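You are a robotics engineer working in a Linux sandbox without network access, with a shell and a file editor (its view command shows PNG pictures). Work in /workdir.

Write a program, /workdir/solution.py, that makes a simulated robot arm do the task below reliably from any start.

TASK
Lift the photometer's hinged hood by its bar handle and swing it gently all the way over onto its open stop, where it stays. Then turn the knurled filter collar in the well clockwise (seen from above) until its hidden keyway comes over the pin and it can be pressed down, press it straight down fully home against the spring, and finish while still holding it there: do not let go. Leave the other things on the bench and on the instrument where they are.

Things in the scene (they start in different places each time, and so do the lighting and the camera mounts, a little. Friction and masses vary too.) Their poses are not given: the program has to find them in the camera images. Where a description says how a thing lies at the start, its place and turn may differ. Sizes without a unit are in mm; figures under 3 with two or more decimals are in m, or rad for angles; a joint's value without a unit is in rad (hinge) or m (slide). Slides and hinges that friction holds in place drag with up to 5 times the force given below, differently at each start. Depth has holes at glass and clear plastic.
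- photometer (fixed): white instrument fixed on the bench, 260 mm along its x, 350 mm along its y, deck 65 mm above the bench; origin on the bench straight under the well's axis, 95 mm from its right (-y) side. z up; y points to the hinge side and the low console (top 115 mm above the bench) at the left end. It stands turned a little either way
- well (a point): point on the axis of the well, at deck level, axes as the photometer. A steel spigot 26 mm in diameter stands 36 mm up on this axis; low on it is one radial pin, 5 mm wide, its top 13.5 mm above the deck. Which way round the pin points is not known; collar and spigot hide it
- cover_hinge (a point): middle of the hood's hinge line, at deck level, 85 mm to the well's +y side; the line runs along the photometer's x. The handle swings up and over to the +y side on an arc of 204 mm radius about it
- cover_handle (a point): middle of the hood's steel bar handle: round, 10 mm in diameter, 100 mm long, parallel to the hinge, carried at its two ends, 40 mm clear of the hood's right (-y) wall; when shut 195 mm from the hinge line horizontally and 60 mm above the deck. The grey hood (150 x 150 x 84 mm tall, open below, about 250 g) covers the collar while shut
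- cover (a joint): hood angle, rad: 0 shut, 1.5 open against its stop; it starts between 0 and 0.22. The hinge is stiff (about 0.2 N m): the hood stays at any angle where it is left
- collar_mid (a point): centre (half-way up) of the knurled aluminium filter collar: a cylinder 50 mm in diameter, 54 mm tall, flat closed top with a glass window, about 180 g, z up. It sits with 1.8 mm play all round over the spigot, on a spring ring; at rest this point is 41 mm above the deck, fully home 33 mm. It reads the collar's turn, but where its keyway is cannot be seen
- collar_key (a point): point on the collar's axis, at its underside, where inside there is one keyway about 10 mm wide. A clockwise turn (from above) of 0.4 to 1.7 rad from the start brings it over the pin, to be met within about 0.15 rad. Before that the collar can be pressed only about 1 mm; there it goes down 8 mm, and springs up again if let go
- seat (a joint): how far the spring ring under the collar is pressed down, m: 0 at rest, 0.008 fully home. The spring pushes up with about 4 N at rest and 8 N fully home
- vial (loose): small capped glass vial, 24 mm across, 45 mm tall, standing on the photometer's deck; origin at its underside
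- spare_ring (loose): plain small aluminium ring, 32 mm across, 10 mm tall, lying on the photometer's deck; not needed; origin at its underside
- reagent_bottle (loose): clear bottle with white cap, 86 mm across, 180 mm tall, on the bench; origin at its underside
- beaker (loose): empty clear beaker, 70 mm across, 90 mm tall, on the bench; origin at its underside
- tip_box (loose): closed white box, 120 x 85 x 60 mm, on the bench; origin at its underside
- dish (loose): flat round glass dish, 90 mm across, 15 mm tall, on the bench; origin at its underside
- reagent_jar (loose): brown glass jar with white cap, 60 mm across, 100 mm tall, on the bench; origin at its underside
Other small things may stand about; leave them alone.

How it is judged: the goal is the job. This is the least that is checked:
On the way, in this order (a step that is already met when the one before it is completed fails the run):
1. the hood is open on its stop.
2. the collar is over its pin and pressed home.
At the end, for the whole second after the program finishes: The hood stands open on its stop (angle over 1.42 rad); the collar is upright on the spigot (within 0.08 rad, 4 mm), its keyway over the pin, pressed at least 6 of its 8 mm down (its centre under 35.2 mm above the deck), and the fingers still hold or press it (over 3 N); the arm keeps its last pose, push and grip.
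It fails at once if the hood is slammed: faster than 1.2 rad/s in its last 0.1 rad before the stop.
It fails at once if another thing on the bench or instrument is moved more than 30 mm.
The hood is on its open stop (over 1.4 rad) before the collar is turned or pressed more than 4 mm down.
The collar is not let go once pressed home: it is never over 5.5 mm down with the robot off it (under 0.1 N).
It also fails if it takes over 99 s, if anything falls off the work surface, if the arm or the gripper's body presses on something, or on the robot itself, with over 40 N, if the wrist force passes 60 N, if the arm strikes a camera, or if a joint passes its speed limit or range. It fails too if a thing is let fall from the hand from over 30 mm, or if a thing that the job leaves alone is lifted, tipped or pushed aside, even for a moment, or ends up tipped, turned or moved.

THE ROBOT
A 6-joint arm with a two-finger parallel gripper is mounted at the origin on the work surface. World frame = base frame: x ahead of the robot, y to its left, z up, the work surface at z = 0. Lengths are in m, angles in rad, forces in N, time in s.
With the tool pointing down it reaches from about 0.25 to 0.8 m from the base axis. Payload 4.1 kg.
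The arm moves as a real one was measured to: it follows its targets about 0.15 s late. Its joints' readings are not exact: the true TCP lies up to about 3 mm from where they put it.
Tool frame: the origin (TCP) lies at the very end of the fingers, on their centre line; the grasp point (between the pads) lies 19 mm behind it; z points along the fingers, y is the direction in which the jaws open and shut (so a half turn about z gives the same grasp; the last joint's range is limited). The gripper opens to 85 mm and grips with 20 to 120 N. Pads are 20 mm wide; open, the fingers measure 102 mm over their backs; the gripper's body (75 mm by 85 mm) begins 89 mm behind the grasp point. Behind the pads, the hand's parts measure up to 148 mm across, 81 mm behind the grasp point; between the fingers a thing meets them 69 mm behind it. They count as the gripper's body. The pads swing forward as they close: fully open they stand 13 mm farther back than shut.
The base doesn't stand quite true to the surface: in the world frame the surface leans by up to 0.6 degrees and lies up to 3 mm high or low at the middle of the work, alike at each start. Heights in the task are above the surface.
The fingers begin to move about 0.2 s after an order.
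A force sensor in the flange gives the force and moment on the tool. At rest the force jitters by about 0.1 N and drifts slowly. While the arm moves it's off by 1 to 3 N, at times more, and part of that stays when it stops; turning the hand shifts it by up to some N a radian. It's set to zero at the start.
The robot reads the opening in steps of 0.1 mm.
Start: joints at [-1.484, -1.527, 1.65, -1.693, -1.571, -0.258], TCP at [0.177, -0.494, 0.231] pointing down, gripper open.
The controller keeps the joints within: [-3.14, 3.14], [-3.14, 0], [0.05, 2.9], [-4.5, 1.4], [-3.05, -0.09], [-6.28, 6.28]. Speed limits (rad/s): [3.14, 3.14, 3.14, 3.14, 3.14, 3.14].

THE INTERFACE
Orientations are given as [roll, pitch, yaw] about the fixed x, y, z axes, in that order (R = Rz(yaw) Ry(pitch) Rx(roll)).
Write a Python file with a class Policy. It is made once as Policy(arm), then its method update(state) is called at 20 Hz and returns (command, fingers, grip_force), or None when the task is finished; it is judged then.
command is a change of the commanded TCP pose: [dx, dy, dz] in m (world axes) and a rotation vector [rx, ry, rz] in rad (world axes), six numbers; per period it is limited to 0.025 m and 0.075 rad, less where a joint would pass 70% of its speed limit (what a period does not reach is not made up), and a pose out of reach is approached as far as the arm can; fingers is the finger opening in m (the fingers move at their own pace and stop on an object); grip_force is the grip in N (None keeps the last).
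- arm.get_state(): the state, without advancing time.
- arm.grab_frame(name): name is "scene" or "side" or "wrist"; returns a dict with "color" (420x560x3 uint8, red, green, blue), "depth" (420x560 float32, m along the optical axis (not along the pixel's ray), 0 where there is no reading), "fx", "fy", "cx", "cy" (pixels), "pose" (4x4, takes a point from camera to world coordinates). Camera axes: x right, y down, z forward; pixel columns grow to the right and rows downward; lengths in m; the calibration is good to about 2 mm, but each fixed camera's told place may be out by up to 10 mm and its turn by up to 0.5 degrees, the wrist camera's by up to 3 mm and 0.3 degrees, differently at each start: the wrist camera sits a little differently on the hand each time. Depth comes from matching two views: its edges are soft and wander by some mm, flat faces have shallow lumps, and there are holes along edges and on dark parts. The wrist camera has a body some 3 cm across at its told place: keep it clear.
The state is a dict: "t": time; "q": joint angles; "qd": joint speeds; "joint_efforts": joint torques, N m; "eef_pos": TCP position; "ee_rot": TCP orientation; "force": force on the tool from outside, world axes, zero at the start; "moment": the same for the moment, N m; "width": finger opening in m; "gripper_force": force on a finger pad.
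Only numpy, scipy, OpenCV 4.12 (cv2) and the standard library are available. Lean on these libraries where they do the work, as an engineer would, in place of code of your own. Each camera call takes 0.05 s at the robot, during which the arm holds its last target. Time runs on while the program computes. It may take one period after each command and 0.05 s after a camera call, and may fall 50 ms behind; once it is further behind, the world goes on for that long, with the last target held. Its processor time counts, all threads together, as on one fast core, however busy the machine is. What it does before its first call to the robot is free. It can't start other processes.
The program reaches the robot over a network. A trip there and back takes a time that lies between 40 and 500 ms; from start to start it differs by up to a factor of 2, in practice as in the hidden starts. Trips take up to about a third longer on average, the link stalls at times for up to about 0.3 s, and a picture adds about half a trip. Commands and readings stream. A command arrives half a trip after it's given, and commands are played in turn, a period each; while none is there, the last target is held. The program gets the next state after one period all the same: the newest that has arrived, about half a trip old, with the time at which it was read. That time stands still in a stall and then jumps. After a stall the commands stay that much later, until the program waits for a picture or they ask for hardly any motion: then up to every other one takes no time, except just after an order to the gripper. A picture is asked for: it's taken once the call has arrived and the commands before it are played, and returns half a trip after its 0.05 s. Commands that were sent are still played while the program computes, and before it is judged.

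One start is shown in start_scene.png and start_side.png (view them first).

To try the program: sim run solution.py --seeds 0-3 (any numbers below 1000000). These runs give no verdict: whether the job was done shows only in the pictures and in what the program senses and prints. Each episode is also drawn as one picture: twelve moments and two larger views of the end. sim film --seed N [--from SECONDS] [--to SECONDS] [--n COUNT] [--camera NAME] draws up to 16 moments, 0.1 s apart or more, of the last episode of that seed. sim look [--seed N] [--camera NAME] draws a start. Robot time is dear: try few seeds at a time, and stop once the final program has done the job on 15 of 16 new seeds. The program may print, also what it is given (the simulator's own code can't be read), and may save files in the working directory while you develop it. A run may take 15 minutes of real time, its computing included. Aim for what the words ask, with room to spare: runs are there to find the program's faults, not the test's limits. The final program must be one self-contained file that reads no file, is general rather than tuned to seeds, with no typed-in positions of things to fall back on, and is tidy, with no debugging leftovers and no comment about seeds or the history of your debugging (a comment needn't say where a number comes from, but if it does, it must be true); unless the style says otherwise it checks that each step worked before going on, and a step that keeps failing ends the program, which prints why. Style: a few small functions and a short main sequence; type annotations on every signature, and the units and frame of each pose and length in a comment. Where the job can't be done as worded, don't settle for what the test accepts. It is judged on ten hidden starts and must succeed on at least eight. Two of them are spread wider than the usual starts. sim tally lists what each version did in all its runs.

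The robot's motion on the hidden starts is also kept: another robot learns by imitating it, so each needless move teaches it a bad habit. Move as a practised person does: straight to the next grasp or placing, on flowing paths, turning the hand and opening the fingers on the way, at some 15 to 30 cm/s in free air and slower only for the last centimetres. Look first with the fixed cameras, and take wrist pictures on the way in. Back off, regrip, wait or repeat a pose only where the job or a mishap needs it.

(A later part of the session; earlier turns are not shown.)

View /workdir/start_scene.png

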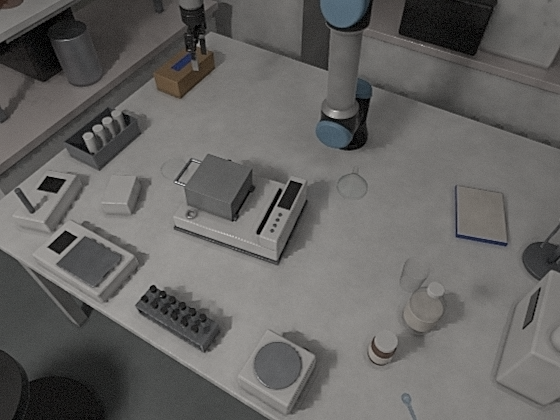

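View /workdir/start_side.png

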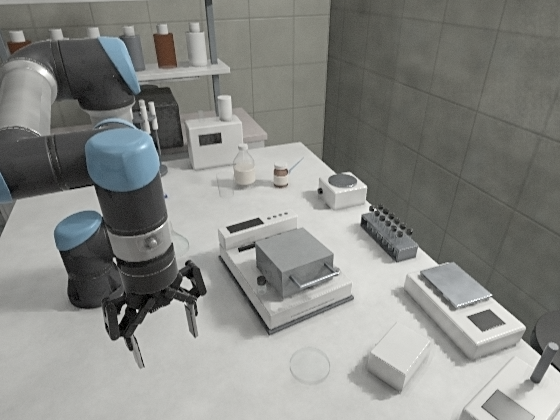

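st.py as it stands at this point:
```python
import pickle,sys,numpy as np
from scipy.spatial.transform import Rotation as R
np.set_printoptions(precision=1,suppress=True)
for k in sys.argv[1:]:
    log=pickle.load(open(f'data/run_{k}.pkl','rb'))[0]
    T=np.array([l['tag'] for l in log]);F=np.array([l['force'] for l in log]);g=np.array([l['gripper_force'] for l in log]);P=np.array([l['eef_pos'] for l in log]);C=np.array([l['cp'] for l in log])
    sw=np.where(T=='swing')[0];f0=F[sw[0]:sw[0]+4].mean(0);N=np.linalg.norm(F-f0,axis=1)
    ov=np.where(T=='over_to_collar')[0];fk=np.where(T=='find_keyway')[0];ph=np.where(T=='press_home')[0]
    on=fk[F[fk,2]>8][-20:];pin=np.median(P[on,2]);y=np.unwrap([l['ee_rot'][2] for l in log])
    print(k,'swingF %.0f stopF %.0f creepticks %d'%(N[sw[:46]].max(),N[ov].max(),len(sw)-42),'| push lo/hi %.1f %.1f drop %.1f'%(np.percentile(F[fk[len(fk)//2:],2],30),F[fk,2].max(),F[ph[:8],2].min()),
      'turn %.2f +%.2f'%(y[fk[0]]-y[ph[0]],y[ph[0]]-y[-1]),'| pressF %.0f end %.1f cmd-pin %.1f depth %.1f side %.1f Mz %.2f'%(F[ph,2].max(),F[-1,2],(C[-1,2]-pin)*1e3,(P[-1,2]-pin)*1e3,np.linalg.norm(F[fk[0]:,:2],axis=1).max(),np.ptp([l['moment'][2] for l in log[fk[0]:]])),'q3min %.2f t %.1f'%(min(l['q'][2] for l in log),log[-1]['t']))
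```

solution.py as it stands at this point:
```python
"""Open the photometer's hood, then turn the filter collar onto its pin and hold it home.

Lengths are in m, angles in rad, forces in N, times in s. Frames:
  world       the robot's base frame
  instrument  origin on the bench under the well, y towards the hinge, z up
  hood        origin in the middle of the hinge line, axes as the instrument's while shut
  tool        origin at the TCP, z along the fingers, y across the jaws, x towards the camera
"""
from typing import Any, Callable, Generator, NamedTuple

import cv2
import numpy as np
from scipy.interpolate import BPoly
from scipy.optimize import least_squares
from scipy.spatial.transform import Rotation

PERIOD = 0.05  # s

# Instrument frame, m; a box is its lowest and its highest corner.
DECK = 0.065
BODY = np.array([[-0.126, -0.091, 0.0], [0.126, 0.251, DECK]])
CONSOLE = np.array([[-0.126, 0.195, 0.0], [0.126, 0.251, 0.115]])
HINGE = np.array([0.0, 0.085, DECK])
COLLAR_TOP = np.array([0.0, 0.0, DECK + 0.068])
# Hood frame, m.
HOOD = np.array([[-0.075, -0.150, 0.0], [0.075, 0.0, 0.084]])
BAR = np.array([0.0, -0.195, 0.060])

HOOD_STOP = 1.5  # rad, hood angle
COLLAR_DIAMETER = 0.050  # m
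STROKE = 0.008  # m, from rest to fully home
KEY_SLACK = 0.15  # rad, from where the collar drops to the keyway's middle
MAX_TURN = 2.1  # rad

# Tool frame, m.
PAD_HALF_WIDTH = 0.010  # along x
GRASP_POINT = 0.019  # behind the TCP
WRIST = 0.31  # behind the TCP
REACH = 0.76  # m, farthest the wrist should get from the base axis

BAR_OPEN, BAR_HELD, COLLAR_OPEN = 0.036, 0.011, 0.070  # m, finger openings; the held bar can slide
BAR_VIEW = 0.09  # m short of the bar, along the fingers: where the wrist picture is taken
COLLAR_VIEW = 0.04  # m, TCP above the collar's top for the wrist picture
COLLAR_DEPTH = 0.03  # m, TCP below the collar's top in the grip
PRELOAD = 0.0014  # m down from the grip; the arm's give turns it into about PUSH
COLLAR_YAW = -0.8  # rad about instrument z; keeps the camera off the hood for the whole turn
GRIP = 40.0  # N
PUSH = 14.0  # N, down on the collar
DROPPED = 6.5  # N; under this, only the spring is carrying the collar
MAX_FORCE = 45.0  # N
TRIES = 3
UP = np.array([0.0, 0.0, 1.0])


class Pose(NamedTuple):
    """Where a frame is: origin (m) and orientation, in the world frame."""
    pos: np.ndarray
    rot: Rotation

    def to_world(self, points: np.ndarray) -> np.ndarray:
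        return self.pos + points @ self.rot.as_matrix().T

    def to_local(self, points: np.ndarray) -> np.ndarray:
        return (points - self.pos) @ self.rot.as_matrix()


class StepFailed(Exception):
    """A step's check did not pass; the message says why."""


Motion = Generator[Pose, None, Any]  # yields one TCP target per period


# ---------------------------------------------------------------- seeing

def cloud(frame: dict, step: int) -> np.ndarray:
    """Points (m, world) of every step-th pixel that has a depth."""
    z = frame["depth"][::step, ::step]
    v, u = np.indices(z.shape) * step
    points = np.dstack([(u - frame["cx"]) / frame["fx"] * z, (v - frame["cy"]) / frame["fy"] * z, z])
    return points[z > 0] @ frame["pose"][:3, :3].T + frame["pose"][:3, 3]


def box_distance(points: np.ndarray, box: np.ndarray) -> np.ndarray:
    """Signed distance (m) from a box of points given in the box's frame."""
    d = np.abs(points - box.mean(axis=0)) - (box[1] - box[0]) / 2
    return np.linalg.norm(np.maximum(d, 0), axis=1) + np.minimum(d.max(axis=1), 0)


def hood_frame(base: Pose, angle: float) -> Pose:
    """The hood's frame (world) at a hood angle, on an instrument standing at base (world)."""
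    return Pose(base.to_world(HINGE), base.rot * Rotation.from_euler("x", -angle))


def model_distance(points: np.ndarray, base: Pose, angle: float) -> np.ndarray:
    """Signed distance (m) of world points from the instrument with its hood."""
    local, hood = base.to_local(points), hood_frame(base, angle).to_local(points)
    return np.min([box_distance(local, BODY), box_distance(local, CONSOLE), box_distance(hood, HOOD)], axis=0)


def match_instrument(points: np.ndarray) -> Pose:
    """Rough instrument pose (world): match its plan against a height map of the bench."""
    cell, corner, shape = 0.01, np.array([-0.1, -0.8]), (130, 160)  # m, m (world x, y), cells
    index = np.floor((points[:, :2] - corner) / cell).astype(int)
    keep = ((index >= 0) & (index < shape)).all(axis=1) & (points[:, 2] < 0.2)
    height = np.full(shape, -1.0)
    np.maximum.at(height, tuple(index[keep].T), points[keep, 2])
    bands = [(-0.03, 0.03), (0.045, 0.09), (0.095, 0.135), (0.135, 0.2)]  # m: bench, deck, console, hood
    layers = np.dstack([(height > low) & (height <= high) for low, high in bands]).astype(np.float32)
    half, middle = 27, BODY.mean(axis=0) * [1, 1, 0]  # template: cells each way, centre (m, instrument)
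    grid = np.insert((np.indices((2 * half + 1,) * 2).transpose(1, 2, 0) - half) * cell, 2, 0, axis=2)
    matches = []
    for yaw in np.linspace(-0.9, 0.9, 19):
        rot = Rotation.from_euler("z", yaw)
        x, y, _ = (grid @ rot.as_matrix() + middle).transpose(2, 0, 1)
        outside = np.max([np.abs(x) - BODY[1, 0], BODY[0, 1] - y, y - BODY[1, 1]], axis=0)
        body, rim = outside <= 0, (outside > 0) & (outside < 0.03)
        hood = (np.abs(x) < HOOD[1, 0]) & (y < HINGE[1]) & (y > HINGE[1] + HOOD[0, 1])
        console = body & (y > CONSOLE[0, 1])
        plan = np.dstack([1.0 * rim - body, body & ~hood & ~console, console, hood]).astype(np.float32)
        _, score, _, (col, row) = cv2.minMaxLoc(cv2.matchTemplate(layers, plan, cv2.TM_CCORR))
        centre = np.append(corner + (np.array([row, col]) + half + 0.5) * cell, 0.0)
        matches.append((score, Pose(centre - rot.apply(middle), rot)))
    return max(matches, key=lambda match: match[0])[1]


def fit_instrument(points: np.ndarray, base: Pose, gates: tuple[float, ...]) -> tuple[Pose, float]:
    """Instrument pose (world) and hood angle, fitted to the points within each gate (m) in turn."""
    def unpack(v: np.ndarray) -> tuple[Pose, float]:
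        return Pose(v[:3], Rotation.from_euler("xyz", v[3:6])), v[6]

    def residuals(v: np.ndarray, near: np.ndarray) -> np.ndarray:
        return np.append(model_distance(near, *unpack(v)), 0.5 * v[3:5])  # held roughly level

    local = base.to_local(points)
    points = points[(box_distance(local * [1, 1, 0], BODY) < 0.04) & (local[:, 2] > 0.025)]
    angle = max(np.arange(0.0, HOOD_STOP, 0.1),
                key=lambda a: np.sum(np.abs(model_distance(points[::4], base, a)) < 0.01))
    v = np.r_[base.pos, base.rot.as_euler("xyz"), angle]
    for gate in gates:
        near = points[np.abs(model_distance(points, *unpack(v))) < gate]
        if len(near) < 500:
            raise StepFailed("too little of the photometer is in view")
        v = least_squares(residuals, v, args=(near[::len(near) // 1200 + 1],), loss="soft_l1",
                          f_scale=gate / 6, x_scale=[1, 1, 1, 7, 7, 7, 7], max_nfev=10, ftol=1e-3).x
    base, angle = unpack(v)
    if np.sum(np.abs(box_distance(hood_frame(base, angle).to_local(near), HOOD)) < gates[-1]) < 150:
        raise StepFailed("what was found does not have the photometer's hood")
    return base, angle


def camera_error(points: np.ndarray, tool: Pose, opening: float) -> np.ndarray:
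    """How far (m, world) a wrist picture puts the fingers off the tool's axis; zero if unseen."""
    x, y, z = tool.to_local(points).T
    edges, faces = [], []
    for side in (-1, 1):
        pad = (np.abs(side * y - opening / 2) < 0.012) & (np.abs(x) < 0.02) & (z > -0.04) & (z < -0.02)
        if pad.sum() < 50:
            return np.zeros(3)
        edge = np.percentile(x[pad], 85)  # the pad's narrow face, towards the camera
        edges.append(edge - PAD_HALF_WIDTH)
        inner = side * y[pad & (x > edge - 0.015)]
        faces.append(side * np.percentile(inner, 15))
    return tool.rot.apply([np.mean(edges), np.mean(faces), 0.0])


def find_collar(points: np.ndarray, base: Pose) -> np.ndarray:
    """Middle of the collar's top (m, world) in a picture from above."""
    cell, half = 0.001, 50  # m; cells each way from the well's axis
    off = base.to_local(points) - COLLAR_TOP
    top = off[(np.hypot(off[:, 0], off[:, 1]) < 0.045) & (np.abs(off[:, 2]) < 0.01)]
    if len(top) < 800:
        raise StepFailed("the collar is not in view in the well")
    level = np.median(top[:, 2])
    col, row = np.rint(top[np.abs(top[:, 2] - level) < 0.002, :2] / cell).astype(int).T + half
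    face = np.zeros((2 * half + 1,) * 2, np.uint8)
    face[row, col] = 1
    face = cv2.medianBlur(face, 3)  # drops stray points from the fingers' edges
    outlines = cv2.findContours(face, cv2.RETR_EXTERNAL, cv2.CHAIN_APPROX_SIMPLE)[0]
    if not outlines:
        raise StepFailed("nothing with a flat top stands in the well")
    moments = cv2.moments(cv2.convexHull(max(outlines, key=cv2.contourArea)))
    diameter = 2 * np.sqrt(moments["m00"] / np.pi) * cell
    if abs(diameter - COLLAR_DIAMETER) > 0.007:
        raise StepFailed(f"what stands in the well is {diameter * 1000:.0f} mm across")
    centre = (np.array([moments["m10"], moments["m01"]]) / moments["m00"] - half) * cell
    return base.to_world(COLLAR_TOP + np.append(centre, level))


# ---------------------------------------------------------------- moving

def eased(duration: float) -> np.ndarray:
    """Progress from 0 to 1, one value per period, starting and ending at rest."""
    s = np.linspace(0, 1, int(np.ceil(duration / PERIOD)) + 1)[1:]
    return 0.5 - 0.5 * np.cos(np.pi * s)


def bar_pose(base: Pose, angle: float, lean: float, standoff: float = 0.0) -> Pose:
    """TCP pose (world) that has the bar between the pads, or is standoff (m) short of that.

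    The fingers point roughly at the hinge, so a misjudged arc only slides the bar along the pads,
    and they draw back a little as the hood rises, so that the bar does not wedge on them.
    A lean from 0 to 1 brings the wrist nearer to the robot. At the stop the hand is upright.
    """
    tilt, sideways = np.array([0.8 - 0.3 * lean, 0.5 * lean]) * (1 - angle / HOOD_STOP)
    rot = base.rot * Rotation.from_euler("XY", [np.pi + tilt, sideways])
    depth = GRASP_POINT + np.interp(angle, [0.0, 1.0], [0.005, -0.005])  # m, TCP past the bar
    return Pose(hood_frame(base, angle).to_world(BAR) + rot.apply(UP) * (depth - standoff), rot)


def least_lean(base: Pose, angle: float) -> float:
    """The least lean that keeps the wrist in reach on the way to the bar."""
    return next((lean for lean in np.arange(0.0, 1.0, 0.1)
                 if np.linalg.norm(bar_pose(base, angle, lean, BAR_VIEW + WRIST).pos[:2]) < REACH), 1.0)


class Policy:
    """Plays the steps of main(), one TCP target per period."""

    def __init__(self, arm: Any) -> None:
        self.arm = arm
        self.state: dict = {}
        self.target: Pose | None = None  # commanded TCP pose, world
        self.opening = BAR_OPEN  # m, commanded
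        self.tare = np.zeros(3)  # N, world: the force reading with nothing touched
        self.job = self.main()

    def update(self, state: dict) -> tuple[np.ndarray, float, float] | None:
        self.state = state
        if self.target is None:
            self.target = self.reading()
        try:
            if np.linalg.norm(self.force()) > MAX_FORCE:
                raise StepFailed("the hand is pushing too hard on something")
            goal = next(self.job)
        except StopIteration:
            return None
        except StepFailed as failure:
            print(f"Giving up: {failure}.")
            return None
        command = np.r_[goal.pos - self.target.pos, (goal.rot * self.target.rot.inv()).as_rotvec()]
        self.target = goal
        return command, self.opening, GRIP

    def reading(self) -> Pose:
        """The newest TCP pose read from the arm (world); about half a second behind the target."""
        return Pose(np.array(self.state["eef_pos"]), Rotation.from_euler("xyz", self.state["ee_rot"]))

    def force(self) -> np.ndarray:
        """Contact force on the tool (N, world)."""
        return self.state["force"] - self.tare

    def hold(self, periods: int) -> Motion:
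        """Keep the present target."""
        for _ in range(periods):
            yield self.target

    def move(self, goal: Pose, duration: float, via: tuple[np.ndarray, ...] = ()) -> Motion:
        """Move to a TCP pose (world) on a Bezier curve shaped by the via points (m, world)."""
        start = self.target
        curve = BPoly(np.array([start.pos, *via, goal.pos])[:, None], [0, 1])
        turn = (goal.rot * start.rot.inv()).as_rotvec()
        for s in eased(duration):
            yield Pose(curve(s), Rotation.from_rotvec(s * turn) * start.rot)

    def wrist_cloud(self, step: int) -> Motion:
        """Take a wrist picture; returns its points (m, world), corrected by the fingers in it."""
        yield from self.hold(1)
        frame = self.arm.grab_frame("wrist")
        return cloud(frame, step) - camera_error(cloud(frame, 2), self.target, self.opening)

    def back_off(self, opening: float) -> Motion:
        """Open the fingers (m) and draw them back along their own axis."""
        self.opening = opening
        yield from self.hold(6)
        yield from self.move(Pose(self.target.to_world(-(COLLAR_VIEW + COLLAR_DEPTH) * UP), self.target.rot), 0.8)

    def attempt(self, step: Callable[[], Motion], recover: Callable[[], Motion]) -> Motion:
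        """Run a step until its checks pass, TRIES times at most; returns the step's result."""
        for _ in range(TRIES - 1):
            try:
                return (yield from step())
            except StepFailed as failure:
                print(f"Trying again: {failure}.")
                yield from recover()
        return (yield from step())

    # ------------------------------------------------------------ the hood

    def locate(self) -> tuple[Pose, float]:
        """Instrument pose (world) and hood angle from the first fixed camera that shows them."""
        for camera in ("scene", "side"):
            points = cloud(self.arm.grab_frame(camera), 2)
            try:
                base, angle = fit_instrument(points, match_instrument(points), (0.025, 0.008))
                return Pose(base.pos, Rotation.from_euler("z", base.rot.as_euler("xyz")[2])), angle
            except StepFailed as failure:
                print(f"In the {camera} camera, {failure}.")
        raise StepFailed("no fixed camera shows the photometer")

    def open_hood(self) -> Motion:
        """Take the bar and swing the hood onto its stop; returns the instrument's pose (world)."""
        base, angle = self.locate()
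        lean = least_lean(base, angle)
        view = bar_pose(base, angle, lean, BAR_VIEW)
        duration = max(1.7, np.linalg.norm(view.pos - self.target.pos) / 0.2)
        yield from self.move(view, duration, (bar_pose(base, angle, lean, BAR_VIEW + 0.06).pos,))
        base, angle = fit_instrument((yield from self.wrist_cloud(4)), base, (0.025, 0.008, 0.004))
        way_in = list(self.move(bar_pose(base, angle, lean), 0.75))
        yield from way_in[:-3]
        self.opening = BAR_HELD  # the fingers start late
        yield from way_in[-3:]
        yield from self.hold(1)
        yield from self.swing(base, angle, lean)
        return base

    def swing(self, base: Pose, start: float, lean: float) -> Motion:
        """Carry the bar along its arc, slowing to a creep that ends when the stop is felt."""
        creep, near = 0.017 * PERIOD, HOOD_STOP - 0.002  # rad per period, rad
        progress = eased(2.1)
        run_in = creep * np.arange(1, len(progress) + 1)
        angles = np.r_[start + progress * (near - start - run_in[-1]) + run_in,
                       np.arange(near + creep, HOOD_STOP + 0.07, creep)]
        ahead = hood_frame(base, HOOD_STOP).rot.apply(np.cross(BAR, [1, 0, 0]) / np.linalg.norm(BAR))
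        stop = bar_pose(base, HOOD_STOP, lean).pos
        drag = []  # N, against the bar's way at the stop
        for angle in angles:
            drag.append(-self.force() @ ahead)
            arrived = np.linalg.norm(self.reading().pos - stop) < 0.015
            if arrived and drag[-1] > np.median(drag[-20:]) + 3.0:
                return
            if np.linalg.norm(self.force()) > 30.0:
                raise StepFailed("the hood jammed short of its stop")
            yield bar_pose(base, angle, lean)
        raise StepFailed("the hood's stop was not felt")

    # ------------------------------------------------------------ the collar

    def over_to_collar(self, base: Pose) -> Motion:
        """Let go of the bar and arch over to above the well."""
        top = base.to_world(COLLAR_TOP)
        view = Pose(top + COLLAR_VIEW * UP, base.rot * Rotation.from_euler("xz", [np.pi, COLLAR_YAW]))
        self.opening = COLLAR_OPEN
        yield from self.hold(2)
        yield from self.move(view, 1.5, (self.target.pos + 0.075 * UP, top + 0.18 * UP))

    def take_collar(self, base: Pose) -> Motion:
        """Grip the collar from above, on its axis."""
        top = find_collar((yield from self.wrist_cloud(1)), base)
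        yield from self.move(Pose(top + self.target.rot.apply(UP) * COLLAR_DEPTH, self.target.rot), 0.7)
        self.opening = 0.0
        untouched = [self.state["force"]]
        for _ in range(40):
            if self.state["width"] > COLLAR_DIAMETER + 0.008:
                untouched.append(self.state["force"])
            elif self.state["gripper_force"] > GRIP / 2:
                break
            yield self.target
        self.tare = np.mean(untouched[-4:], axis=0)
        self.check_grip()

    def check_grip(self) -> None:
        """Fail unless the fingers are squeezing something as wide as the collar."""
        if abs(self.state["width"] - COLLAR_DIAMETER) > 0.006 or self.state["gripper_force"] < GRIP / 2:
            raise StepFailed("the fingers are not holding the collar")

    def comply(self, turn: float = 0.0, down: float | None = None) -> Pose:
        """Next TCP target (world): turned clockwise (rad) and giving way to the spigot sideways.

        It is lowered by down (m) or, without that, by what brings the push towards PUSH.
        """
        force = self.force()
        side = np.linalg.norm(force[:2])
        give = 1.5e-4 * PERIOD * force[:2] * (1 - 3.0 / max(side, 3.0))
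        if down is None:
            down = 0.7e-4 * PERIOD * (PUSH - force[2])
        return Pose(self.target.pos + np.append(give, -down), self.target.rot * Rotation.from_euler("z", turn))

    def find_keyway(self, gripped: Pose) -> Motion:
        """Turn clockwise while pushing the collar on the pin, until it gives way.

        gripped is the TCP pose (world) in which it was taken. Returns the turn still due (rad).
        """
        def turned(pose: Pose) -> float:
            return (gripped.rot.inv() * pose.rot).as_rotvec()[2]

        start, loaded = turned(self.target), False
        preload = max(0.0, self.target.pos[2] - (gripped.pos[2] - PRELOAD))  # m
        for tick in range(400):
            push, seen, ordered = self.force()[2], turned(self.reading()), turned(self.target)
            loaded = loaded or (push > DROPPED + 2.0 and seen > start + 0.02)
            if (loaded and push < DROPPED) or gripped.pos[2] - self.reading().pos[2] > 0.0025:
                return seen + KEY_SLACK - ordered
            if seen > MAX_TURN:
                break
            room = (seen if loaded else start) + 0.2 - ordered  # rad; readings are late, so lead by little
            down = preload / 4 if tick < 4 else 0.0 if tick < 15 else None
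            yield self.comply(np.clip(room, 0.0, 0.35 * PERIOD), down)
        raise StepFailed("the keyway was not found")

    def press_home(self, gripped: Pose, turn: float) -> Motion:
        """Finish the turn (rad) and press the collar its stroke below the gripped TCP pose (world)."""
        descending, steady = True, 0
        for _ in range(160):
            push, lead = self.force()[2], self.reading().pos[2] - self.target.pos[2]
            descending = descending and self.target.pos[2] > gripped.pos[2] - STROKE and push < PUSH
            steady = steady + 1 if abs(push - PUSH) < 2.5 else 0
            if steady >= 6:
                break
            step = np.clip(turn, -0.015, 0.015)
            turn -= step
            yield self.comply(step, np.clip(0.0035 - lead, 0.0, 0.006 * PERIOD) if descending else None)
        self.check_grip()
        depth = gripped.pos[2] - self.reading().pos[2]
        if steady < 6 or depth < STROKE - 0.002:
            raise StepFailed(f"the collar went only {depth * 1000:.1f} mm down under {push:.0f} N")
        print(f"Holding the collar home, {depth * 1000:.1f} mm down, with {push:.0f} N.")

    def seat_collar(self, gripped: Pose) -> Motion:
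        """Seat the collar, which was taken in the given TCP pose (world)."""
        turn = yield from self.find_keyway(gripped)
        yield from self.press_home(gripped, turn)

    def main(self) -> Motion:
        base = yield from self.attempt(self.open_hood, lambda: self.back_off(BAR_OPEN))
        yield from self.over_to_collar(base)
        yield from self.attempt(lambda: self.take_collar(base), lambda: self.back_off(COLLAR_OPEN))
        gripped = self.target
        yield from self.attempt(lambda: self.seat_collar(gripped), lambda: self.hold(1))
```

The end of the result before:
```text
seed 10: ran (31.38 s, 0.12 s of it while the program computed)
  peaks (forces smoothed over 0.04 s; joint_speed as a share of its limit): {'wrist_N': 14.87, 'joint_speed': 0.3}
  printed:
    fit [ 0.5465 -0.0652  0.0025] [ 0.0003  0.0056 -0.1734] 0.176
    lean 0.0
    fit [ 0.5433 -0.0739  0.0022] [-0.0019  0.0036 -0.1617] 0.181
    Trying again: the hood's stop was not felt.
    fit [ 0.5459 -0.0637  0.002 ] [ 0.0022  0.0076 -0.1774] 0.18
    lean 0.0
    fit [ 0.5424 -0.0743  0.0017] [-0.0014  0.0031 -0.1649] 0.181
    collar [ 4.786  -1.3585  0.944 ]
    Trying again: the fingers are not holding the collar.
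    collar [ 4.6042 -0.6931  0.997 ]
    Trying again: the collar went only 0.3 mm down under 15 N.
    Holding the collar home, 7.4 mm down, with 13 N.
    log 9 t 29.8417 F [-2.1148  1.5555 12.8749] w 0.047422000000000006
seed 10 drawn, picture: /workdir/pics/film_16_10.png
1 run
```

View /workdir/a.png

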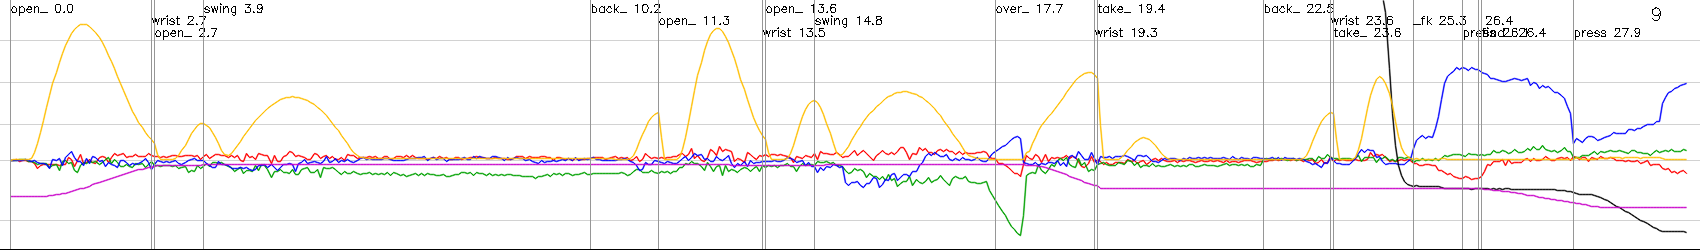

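```bash
cd /workdir; sed -i 's/- stop) < 0.015/- stop) < 0.008/' solution.py; cat > ha.py <<'E'
import pickle,numpy as np
from solution import *
for k in range(2,10):
    log,fr,_=pickle.load(open(f'data/run_{k}.pkl','rb'))
    P=cloud(fr[0][0],2);b,a=fit_instrument(P,match_instrument(P),(.025,.008))
    f=fr[1][0];b,a=fit_instrument(cloud(f,4),b,(.025,.008,.004))
    p=b.to_local(cloud(fr[-1][0],1))
    d=p[(abs(p[:,2]-DECK)<.004)&(abs(p[:,0])<.11)&(abs(p[:,1])<.07)&(np.hypot(p[:,0],p[:,1])>.045)]
    w=p[(p[:,0]>.025)&(p[:,0]<.068)&(p[:,1]>.085)&(p[:,1]<.125)&(abs(p[:,2]-.218)<.012)]
    w=w[(abs(w[:,0]-.05)>.008)]
    sl=lambda q:least_squares(lambda c:np.c_[q[:,:2],np.ones(len(q))]@c-q[:,2],[0,0,q[0,2]],loss='soft_l1',f_scale=.0005).x[1]
    print(k,len(w),round(np.pi/2-np.arctan(sl(w)-sl(d)),3) if len(w)>50 else None)
E
python3 ha.py; sed -n 1,60p solution.py; sed -n '/^# -* moving/,$p' solution.py; awk 'length>115' solution.py
```

```text
2 2034 1.502
3 2024 1.496
4 2048 1.497
5 2028 1.502
6 2046 1.502
7 2070 1.503
8 2040 1.502
9 1591 1.498
"""Open the photometer's hood, then turn the filter collar onto its pin and hold it home.

Lengths are in m, angles in rad, forces in N, times in s. Frames:
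  world       the robot's base frame
  instrument  origin on the bench under the well, y towards the hinge, z up
  hood        origin in the middle of the hinge line, axes as the instrument's while shut
  tool        origin at the TCP, z along the fingers, y across the jaws, x towards the camera
"""
from typing import Any, Callable, Generator, NamedTuple

import cv2
import numpy as np
from scipy.interpolate import BPoly
from scipy.optimize import least_squares
from scipy.spatial.transform import Rotation

PERIOD = 0.05  # s

# Instrument frame, m; a box is its lowest and its highest corner.
DECK = 0.065
BODY = np.array([[-0.126, -0.091, 0.0], [0.126, 0.251, DECK]])
CONSOLE = np.array([[-0.126, 0.195, 0.0], [0.126, 0.251, 0.115]])
HINGE = np.array([0.0, 0.085, DECK])
COLLAR_TOP = np.array([0.0, 0.0, DECK + 0.068])
# Hood frame, m.
HOOD = np.array([[-0.075, -0.150, 0.0], [0.075, 0.0, 0.084]])
BAR = np.array([0.0, -0.195, 0.060])

HOOD_STOP = 1.5  # rad, hood angle
COLLAR_DIAMETER = 0.050  # m
STROKE = 0.008  # m, from rest to fully home
KEY_SLACK = 0.15  # rad, from where the collar drops to the keyway's middle
MAX_TURN = 2.1  # rad

# Tool frame, m.
PAD_HALF_WIDTH = 0.010  # along x
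GRASP_POINT = 0.019  # behind the TCP
WRIST = 0.31  # behind the TCP
REACH = 0.76  # m, farthest the wrist should get from the base axis

BAR_OPEN, BAR_HELD, COLLAR_OPEN = 0.036, 0.011, 0.070  # m, finger openings; the held bar can slide
BAR_VIEW = 0.09  # m short of the bar, along the fingers: where the wrist picture is taken
COLLAR_VIEW = 0.04  # m, TCP above the collar's top for the wrist picture
COLLAR_DEPTH = 0.03  # m, TCP below the collar's top in the grip
PRELOAD = 0.0014  # m down from the grip; the arm's give turns it into about PUSH
COLLAR_YAW = -0.8  # rad about instrument z; keeps the camera off the hood for the whole turn
GRIP = 40.0  # N
PUSH = 14.0  # N, down on the collar
DROPPED = 6.5  # N; under this, only the spring is carrying the collar
MAX_FORCE = 45.0  # N
TRIES = 3
UP = np.array([0.0, 0.0, 1.0])


class Pose(NamedTuple):
    """Where a frame is: origin (m) and orientation, in the world frame."""
    pos: np.ndarray
    rot: Rotation

    def to_world(self, points: np.ndarray) -> np.ndarray:
# ---------------------------------------------------------------- moving

def eased(duration: float) -> np.ndarray:
    """Progress from 0 to 1, one value per period, starting and ending at rest."""
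    s = np.linspace(0, 1, int(np.ceil(duration / PERIOD)) + 1)[1:]
    return 0.5 - 0.5 * np.cos(np.pi * s)


def bar_pose(base: Pose, angle: float, lean: float, standoff: float = 0.0) -> Pose:
    """TCP pose (world) that has the bar between the pads, or is standoff (m) short of that.

    The fingers point roughly at the hinge, so a misjudged arc only slides the bar along the pads,
    and they draw back a little as the hood rises, so that the bar does not wedge on them.
    A lean from 0 to 1 brings the wrist nearer to the robot. At the stop the hand is upright.
    """
    tilt, sideways = np.array([0.8 - 0.3 * lean, 0.5 * lean]) * (1 - angle / HOOD_STOP)
    rot = base.rot * Rotation.from_euler("XY", [np.pi + tilt, sideways])
    depth = GRASP_POINT + np.interp(angle, [0.0, 1.0], [0.005, -0.005])  # m, TCP past the bar
    return Pose(hood_frame(base, angle).to_world(BAR) + rot.apply(UP) * (depth - standoff), rot)


def least_lean(base: Pose, angle: float) -> float:
    """The least lean that keeps the wrist in reach on the way to the bar."""
    return next((lean for lean in np.arange(0.0, 1.0, 0.1)
                 if np.linalg.norm(bar_pose(base, angle, lean, BAR_VIEW + WRIST).pos[:2]) < REACH), 1.0)


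class Policy:
    """Plays the steps of main(), one TCP target per period."""

    def __init__(self, arm: Any) -> None:
        self.arm = arm
        self.state: dict = {}
        self.target: Pose | None = None  # commanded TCP pose, world
        self.opening = BAR_OPEN  # m, commanded
        self.tare = np.zeros(3)  # N, world: the force reading with nothing touched
        self.job = self.main()

    def update(self, state: dict) -> tuple[np.ndarray, float, float] | None:
        self.state = state
        if self.target is None:
            self.target = self.reading()
        try:
            if np.linalg.norm(self.force()) > MAX_FORCE:
                raise StepFailed("the hand is pushing too hard on something")
            goal = next(self.job)
        except StopIteration:
            return None
        except StepFailed as failure:
            print(f"Giving up: {failure}.")
            return None
        command = np.r_[goal.pos - self.target.pos, (goal.rot * self.target.rot.inv()).as_rotvec()]
        self.target = goal
        return command, self.opening, GRIP

    def reading(self) -> Pose:
        """The newest TCP pose read from the arm (world); about half a second behind the target."""
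        return Pose(np.array(self.state["eef_pos"]), Rotation.from_euler("xyz", self.state["ee_rot"]))

    def force(self) -> np.ndarray:
        """Contact force on the tool (N, world)."""
        return self.state["force"] - self.tare

    def hold(self, periods: int) -> Motion:
        """Keep the present target."""
        for _ in range(periods):
            yield self.target

    def move(self, goal: Pose, duration: float, via: tuple[np.ndarray, ...] = ()) -> Motion:
        """Move to a TCP pose (world) on a Bezier curve shaped by the via points (m, world)."""
        start = self.target
        curve = BPoly(np.array([start.pos, *via, goal.pos])[:, None], [0, 1])
        turn = (goal.rot * start.rot.inv()).as_rotvec()
        for s in eased(duration):
            yield Pose(curve(s), Rotation.from_rotvec(s * turn) * start.rot)

    def wrist_cloud(self, step: int) -> Motion:
        """Take a wrist picture; returns its points (m, world), corrected by the fingers in it."""
        yield from self.hold(1)
        frame = self.arm.grab_frame("wrist")
        return cloud(frame, step) - camera_error(cloud(frame, 2), self.target, self.opening)

    def back_off(self, opening: float) -> Motion:
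        """Open the fingers (m) and draw them back along their own axis."""
        self.opening = opening
        yield from self.hold(6)
        yield from self.move(Pose(self.target.to_world(-(COLLAR_VIEW + COLLAR_DEPTH) * UP), self.target.rot), 0.8)

    def attempt(self, step: Callable[[], Motion], recover: Callable[[], Motion]) -> Motion:
        """Run a step until its checks pass, TRIES times at most; returns the step's result."""
        for _ in range(TRIES - 1):
            try:
                return (yield from step())
            except StepFailed as failure:
                print(f"Trying again: {failure}.")
                yield from recover()
        return (yield from step())

    # ------------------------------------------------------------ the hood

    def locate(self) -> tuple[Pose, float]:
        """Instrument pose (world) and hood angle from the first fixed camera that shows them."""
        for camera in ("scene", "side"):
            points = cloud(self.arm.grab_frame(camera), 2)
            try:
                base, angle = fit_instrument(points, match_instrument(points), (0.025, 0.008))
                return Pose(base.pos, Rotation.from_euler("z", base.rot.as_euler("xyz")[2])), angle
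            except StepFailed as failure:
                print(f"In the {camera} camera, {failure}.")
        raise StepFailed("no fixed camera shows the photometer")

    def open_hood(self) -> Motion:
        """Take the bar and swing the hood onto its stop; returns the instrument's pose (world)."""
        base, angle = self.locate()
        lean = least_lean(base, angle)
        view = bar_pose(base, angle, lean, BAR_VIEW)
        duration = max(1.7, np.linalg.norm(view.pos - self.target.pos) / 0.2)
        yield from self.move(view, duration, (bar_pose(base, angle, lean, BAR_VIEW + 0.06).pos,))
        base, angle = fit_instrument((yield from self.wrist_cloud(4)), base, (0.025, 0.008, 0.004))
        way_in = list(self.move(bar_pose(base, angle, lean), 0.75))
        yield from way_in[:-3]
        self.opening = BAR_HELD  # the fingers start late
        yield from way_in[-3:]
        yield from self.hold(1)
        yield from self.swing(base, angle, lean)
        return base

    def swing(self, base: Pose, start: float, lean: float) -> Motion:
        """Carry the bar along its arc, slowing to a creep that ends when the stop is felt."""
        creep, near = 0.017 * PERIOD, HOOD_STOP - 0.002  # rad per period, rad
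        progress = eased(2.1)
        run_in = creep * np.arange(1, len(progress) + 1)
        angles = np.r_[start + progress * (near - start - run_in[-1]) + run_in,
                       np.arange(near + creep, HOOD_STOP + 0.07, creep)]
        ahead = hood_frame(base, HOOD_STOP).rot.apply(np.cross(BAR, [1, 0, 0]) / np.linalg.norm(BAR))
        stop = bar_pose(base, HOOD_STOP, lean).pos
        drag = []  # N, against the bar's way at the stop
        for angle in angles:
            drag.append(-self.force() @ ahead)
            arrived = np.linalg.norm(self.reading().pos - stop) < 0.008
            if arrived and drag[-1] > np.median(drag[-20:]) + 3.0:
                return
            if np.linalg.norm(self.force()) > 30.0:
                raise StepFailed("the hood jammed short of its stop")
            yield bar_pose(base, angle, lean)
        raise StepFailed("the hood's stop was not felt")

    # ------------------------------------------------------------ the collar

    def over_to_collar(self, base: Pose) -> Motion:
        """Let go of the bar and arch over to above the well."""
        top = base.to_world(COLLAR_TOP)
        view = Pose(top + COLLAR_VIEW * UP, base.rot * Rotation.from_euler("xz", [np.pi, COLLAR_YAW]))
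        self.opening = COLLAR_OPEN
        yield from self.hold(2)
        yield from self.move(view, 1.5, (self.target.pos + 0.075 * UP, top + 0.18 * UP))

    def take_collar(self, base: Pose) -> Motion:
        """Grip the collar from above, on its axis."""
        top = find_collar((yield from self.wrist_cloud(1)), base)
        yield from self.move(Pose(top + self.target.rot.apply(UP) * COLLAR_DEPTH, self.target.rot), 0.7)
        self.opening = 0.0
        untouched = [self.state["force"]]
        for _ in range(40):
            if self.state["width"] > COLLAR_DIAMETER + 0.008:
                untouched.append(self.state["force"])
            elif self.state["gripper_force"] > GRIP / 2:
                break
            yield self.target
        self.tare = np.mean(untouched[-4:], axis=0)
        self.check_grip()

    def check_grip(self) -> None:
        """Fail unless the fingers are squeezing something as wide as the collar."""
        if abs(self.state["width"] - COLLAR_DIAMETER) > 0.006 or self.state["gripper_force"] < GRIP / 2:
            raise StepFailed("the fingers are not holding the collar")

    def comply(self, turn: float = 0.0, down: float | None = None) -> Pose:
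        """Next TCP target (world): turned clockwise (rad) and giving way to the spigot sideways.

        It is lowered by down (m) or, without that, by what brings the push towards PUSH.
        """
        force = self.force()
        side = np.linalg.norm(force[:2])
        give = 1.5e-4 * PERIOD * force[:2] * (1 - 3.0 / max(side, 3.0))
        if down is None:
            down = 0.7e-4 * PERIOD * (PUSH - force[2])
        return Pose(self.target.pos + np.append(give, -down), self.target.rot * Rotation.from_euler("z", turn))

    def find_keyway(self, gripped: Pose) -> Motion:
        """Turn clockwise while pushing the collar on the pin, until it gives way.

        gripped is the TCP pose (world) in which it was taken. Returns the turn still due (rad).
        """
        def turned(pose: Pose) -> float:
            return (gripped.rot.inv() * pose.rot).as_rotvec()[2]

        start, loaded = turned(self.target), False
        preload = max(0.0, self.target.pos[2] - (gripped.pos[2] - PRELOAD))  # m
        for tick in range(400):
            push, seen, ordered = self.force()[2], turned(self.reading()), turned(self.target)
            loaded = loaded or (push > DROPPED + 2.0 and seen > start + 0.02)
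            if (loaded and push < DROPPED) or gripped.pos[2] - self.reading().pos[2] > 0.0025:
                return seen + KEY_SLACK - ordered
            if seen > MAX_TURN:
                break
            room = (seen if loaded else start) + 0.2 - ordered  # rad; readings are late, so lead by little
            down = preload / 4 if tick < 4 else 0.0 if tick < 15 else None
            yield self.comply(np.clip(room, 0.0, 0.35 * PERIOD), down)
        raise StepFailed("the keyway was not found")

    def press_home(self, gripped: Pose, turn: float) -> Motion:
        """Finish the turn (rad) and press the collar its stroke below the gripped TCP pose (world)."""
        descending, steady = True, 0
        for _ in range(160):
            push, lead = self.force()[2], self.reading().pos[2] - self.target.pos[2]
            descending = descending and self.target.pos[2] > gripped.pos[2] - STROKE and push < PUSH
            steady = steady + 1 if abs(push - PUSH) < 2.5 else 0
            if steady >= 6:
                break
            step = np.clip(turn, -0.015, 0.015)
            turn -= step
            yield self.comply(step, np.clip(0.0035 - lead, 0.0, 0.006 * PERIOD) if descending else None)
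        self.check_grip()
        depth = gripped.pos[2] - self.reading().pos[2]
        if steady < 6 or depth < STROKE - 0.002:
            raise StepFailed(f"the collar went only {depth * 1000:.1f} mm down under {push:.0f} N")
        print(f"Holding the collar home, {depth * 1000:.1f} mm down, with {push:.0f} N.")

    def seat_collar(self, gripped: Pose) -> Motion:
        """Seat the collar, which was taken in the given TCP pose (world)."""
        turn = yield from self.find_keyway(gripped)
        yield from self.press_home(gripped, turn)

    def main(self) -> Motion:
        base = yield from self.attempt(self.open_hood, lambda: self.back_off(BAR_OPEN))
        yield from self.over_to_collar(base)
        yield from self.attempt(lambda: self.take_collar(base), lambda: self.back_off(COLLAR_OPEN))
        gripped = self.target
        yield from self.attempt(lambda: self.seat_collar(gripped), lambda: self.hold(1))
```

```bash
cd /workdir; python3 - <<'E'
s=open('solution.py').read()
def rep(a,b):
    global s
    assert s.count(a)==1,a
    s=s.replace(a,b)
rep("return seen + KEY_SLACK - ordered","return max(0.0, seen + KEY_SLACK - ordered)")
rep("step = np.clip(turn, -0.015, 0.015)","step = min(turn, TURN_SPEED * PERIOD)")
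rep("np.clip(room, 0.0, 0.35 * PERIOD)","np.clip(room, 0.0, TURN_SPEED * PERIOD)")
rep("GRIP = 40.0  # N\n","TURN_SPEED = 0.35  # rad/s\nGRIP = 40.0  # N\n")
rep("def comply(self, turn: float = 0.0, down: float | None = None)","def comply(self, turn: float, down: float | None)")
rep("It is lowered by down (m) or, without that, by what","It is lowered by down (m) or, if that is None, by what")
rep("""        give = 1.5e-4 * PERIOD * force[:2] * (1 - 3.0 / max(side, 3.0))
""","""        give = 1.5e-4 * PERIOD * force[:2] * (1 - 3.0 / max(side, 3.0))  # m; ignores 3 N of sensor shift
""")
rep('''        drag = []  # N''','''        drag: list[float] = []  # N''')
rep('''    def main(self) -> Motion:
''','''    def main(self) -> Motion:
        """The job; it ends with the fingers still holding the collar down."""
''')
open('solution.py','w').write(s)
E
sim run solution.py --seeds 100-107
```

```text
seed 100: ran (15.16 s, 0.07 s of it while the program computed)
  peaks (forces smoothed over 0.04 s; joint_speed as a share of its limit): {'wrist_N': 13.29, 'joint_speed': 0.19}
  printed:
    Holding the collar home, 7.3 mm down, with 13 N.
seed 101: ran (17.94 s, 0.07 s of it while the program computed)
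  peaks (forces smoothed over 0.04 s; joint_speed as a share of its limit): {'wrist_N': 13.02, 'joint_speed': 0.21}
  printed:
    Holding the collar home, 7.4 mm down, with 12 N.
seed 102: ran (16.59 s, 0.07 s of it while the program computed)
  peaks (forces smoothed over 0.04 s; joint_speed as a share of its limit): {'wrist_N': 17.9, 'joint_speed': 0.24}
  printed:
    Holding the collar home, 7.4 mm down, with 15 N.
seed 103: ran (15.41 s, 0.07 s of it while the program computed)
  peaks (forces smoothed over 0.04 s; joint_speed as a share of its limit): {'wrist_N': 18.35, 'joint_speed': 0.34}
  printed:
    Holding the collar home, 7.2 mm down, with 16 N.
seed 104: ran (16.87 s, 0.07 s of it while the program computed)
  peaks (forces smoothed over 0.04 s; joint_speed as a share of its limit): {'wrist_N': 15.33, 'joint_speed': 0.21}
  printed:
    Holding the collar home, 7.3 mm down, with 14 N.
seed 105: ran (18.08 s, 0.07 s of it while the program computed)
  peaks (forces smoothed over 0.04 s; joint_speed as a share of its limit): {'wrist_N': 14.27, 'joint_speed': 0.2}
  printed:
    Holding the collar home, 7.3 mm down, with 14 N.
seed 106: ran (17.6 s, 0.07 s of it while the program computed)
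  peaks (forces smoothed over 0.04 s; joint_speed as a share of its limit): {'wrist_N': 16.62, 'joint_speed': 0.3}
  printed:
    Holding the collar home, 7.5 mm down, with 13 N.
seed 107: ran (15.28 s, 0.07 s of it while the program computed)
  peaks (forces smoothed over 0.04 s; joint_speed as a share of its limit): {'wrist_N': 13.3, 'joint_speed': 0.21}
  printed:
    Holding the collar home, 7.3 mm down, with 13 N.
seed 100 drawn, picture: /workdir/pics/film_24_100.png
seed 101 drawn, picture: /workdir/pics/film_24_101.png
seed 102 drawn, picture: /workdir/pics/film_24_102.png
seed 103 drawn, picture: /workdir/pics/film_24_103.png
seed 104 drawn, picture: /workdir/pics/film_24_104.png
seed 105 drawn, picture: /workdir/pics/film_24_105.png
seed 106 drawn, picture: /workdir/pics/film_24_106.png
seed 107 drawn, picture: /workdir/pics/film_24_107.png
8 run
```

```bash
cd /workdir; cat > mo.py <<'E'
import cv2,glob,sys,numpy as np
t=[]
for s in sys.argv[1:]:
    im=cv2.imread(glob.glob(f'pics/film_*_{s}.png')[0])
    x=np.hstack([im[0:225,0:300],im[450:675,900:1200],cv2.resize(im[675:],(600,225),interpolation=cv2.INTER_AREA)]);x=np.hstack([cv2.resize(im[45:200,60:260],(290,225)),cv2.resize(im[675:,:600],(300,225),interpolation=cv2.INTER_AREA),im[800:1025,790:1050]])
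    cv2.putText(x,s,(5,20),0,.7,(0,0,255),2);t.append(x)
cv2.imwrite('a.png',np.vstack([np.hstack(t[i:i+2]) for i in range(0,len(t),2)]))
E
python3 mo.py 100 101 102 103 104 105 106 107
```

View /workdir/a.png

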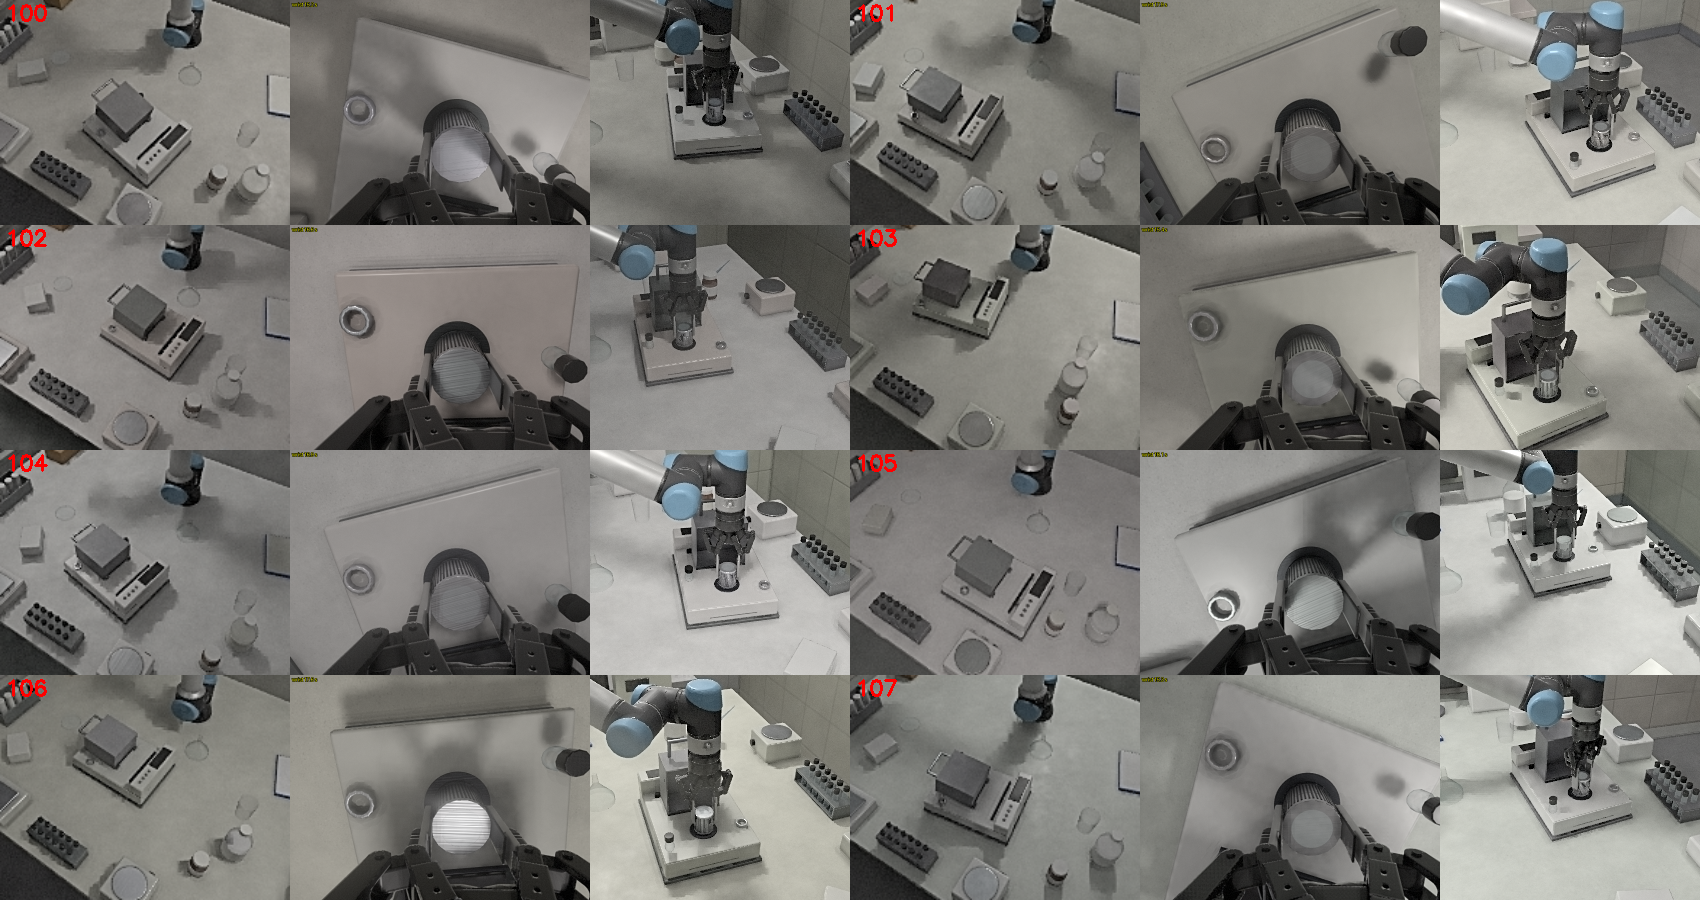

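```bash
cd /workdir; sim run solution.py --seeds 108-115 | grep -v drawn; python3 mo.py 108 109 110 111 112 113 114 115; sim tally solution.py
```

View /workdir/a.png

```text
seed 108: ran (15.5 s, 0.07 s of it while the program computed)
  peaks (forces smoothed over 0.04 s; joint_speed as a share of its limit): {'wrist_N': 18.03, 'joint_speed': 0.24}
  printed:
    Holding the collar home, 7.3 mm down, with 16 N.
seed 109: ran (17.29 s, 0.07 s of it while the program computed)
  peaks (forces smoothed over 0.04 s; joint_speed as a share of its limit): {'wrist_N': 14.54, 'joint_speed': 0.2}
  printed:
    Holding the collar home, 7.3 mm down, with 14 N.
seed 110: ran (16.42 s, 0.07 s of it while the program computed)
  peaks (forces smoothed over 0.04 s; joint_speed as a share of its limit): {'wrist_N': 15.24, 'joint_speed': 0.22}
  printed:
    Holding the collar home, 7.4 mm down, with 14 N.
seed 111: ran (16.32 s, 0.06 s of it while the program computed)
  peaks (forces smoothed over 0.04 s; joint_speed as a share of its limit): {'wrist_N': 19.1, 'joint_speed': 0.32}
  printed:
    Holding the collar home, 7.2 mm down, with 15 N.
seed 112: ran (18.71 s, 0.06 s of it while the program computed)
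  peaks (forces smoothed over 0.04 s; joint_speed as a share of its limit): {'wrist_N': 16.16, 'joint_speed': 0.25}
  printed:
    Holding the collar home, 7.4 mm down, with 14 N.
seed 113: ran (18.52 s, 0.06 s of it while the program computed)
  peaks (forces smoothed over 0.04 s; joint_speed as a share of its limit): {'wrist_N': 19.28, 'joint_speed': 0.32}
  printed:
    Holding the collar home, 7.3 mm down, with 15 N.
seed 114: ran (14.81 s, 0.07 s of it while the program computed)
  peaks (forces smoothed over 0.04 s; joint_speed as a share of its limit): {'wrist_N': 15.14, 'joint_speed': 0.26}
  printed:
    Holding the collar home, 7.2 mm down, with 14 N.
seed 115: ran (16.11 s, 0.07 s of it while the program computed)
  peaks (forces smoothed over 0.04 s; joint_speed as a share of its limit): {'wrist_N': 13.66, 'joint_speed': 0.22}
  printed:
    Holding the collar home, 7.5 mm down, with 12 N.
8 run
version 1, probe.py: 6 runs, on seeds 0-5; peak wrist force 0 N, highest fall 0 mm, largest shift of a thing to be left alone 0 mm
version 2, p1.py: 1 runs, on seeds 3; peak wrist force 25 N, highest fall 0 mm, largest shift of a thing to be left alone 0 mm
version 3, dev.py: 1 runs, on seeds 1; peak wrist force 19 N, highest fall 0 mm, largest shift of a thing to be left alone 0 mm
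version 4, dev.py: 4 runs, on seeds 4-7; peak wrist force 29 N, highest fall 0 mm, largest shift of a thing to be left alone 0 mm
version 5, dev.py: 3 runs, on seeds 6,8-9; peak wrist force 15 N, highest fall 0 mm, largest shift of a thing to be left alone 0 mm
version 6, dev.py: 1 runs, on seeds 10; peak wrist force 15 N, highest fall 0 mm, largest shift of a thing to be left alone 0 mm
version 7, solution.py as it stands: 16 runs, on seeds 100-115; peak wrist force 19 N, highest fall 0 mm, largest shift of a thing to be left alone 0 mm
```

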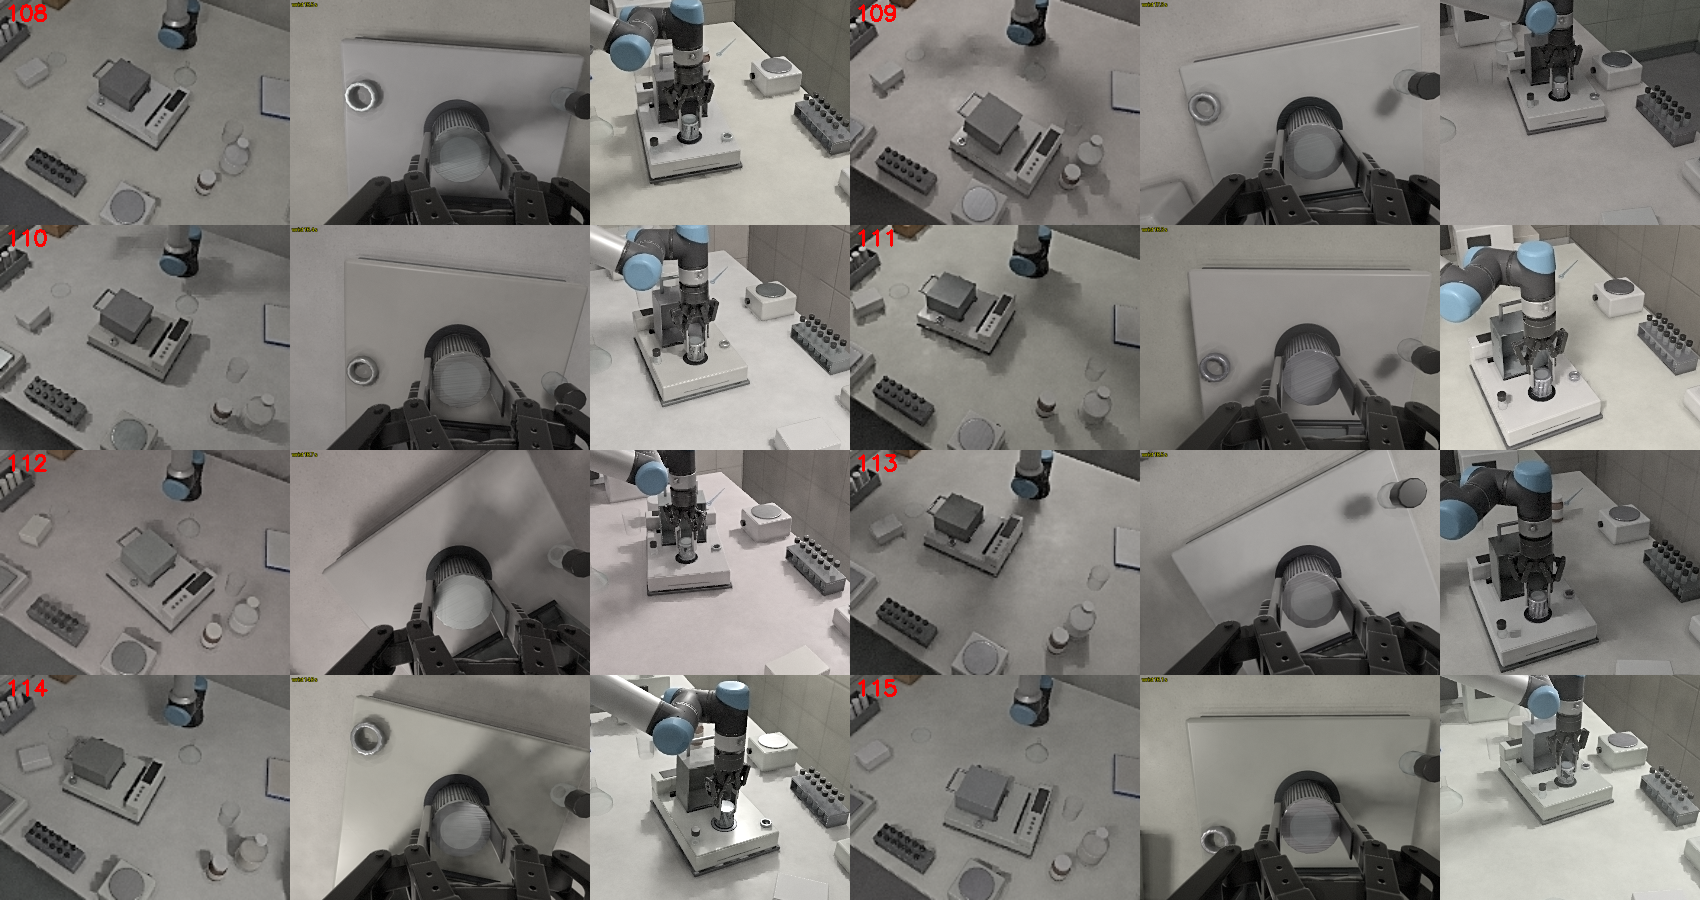

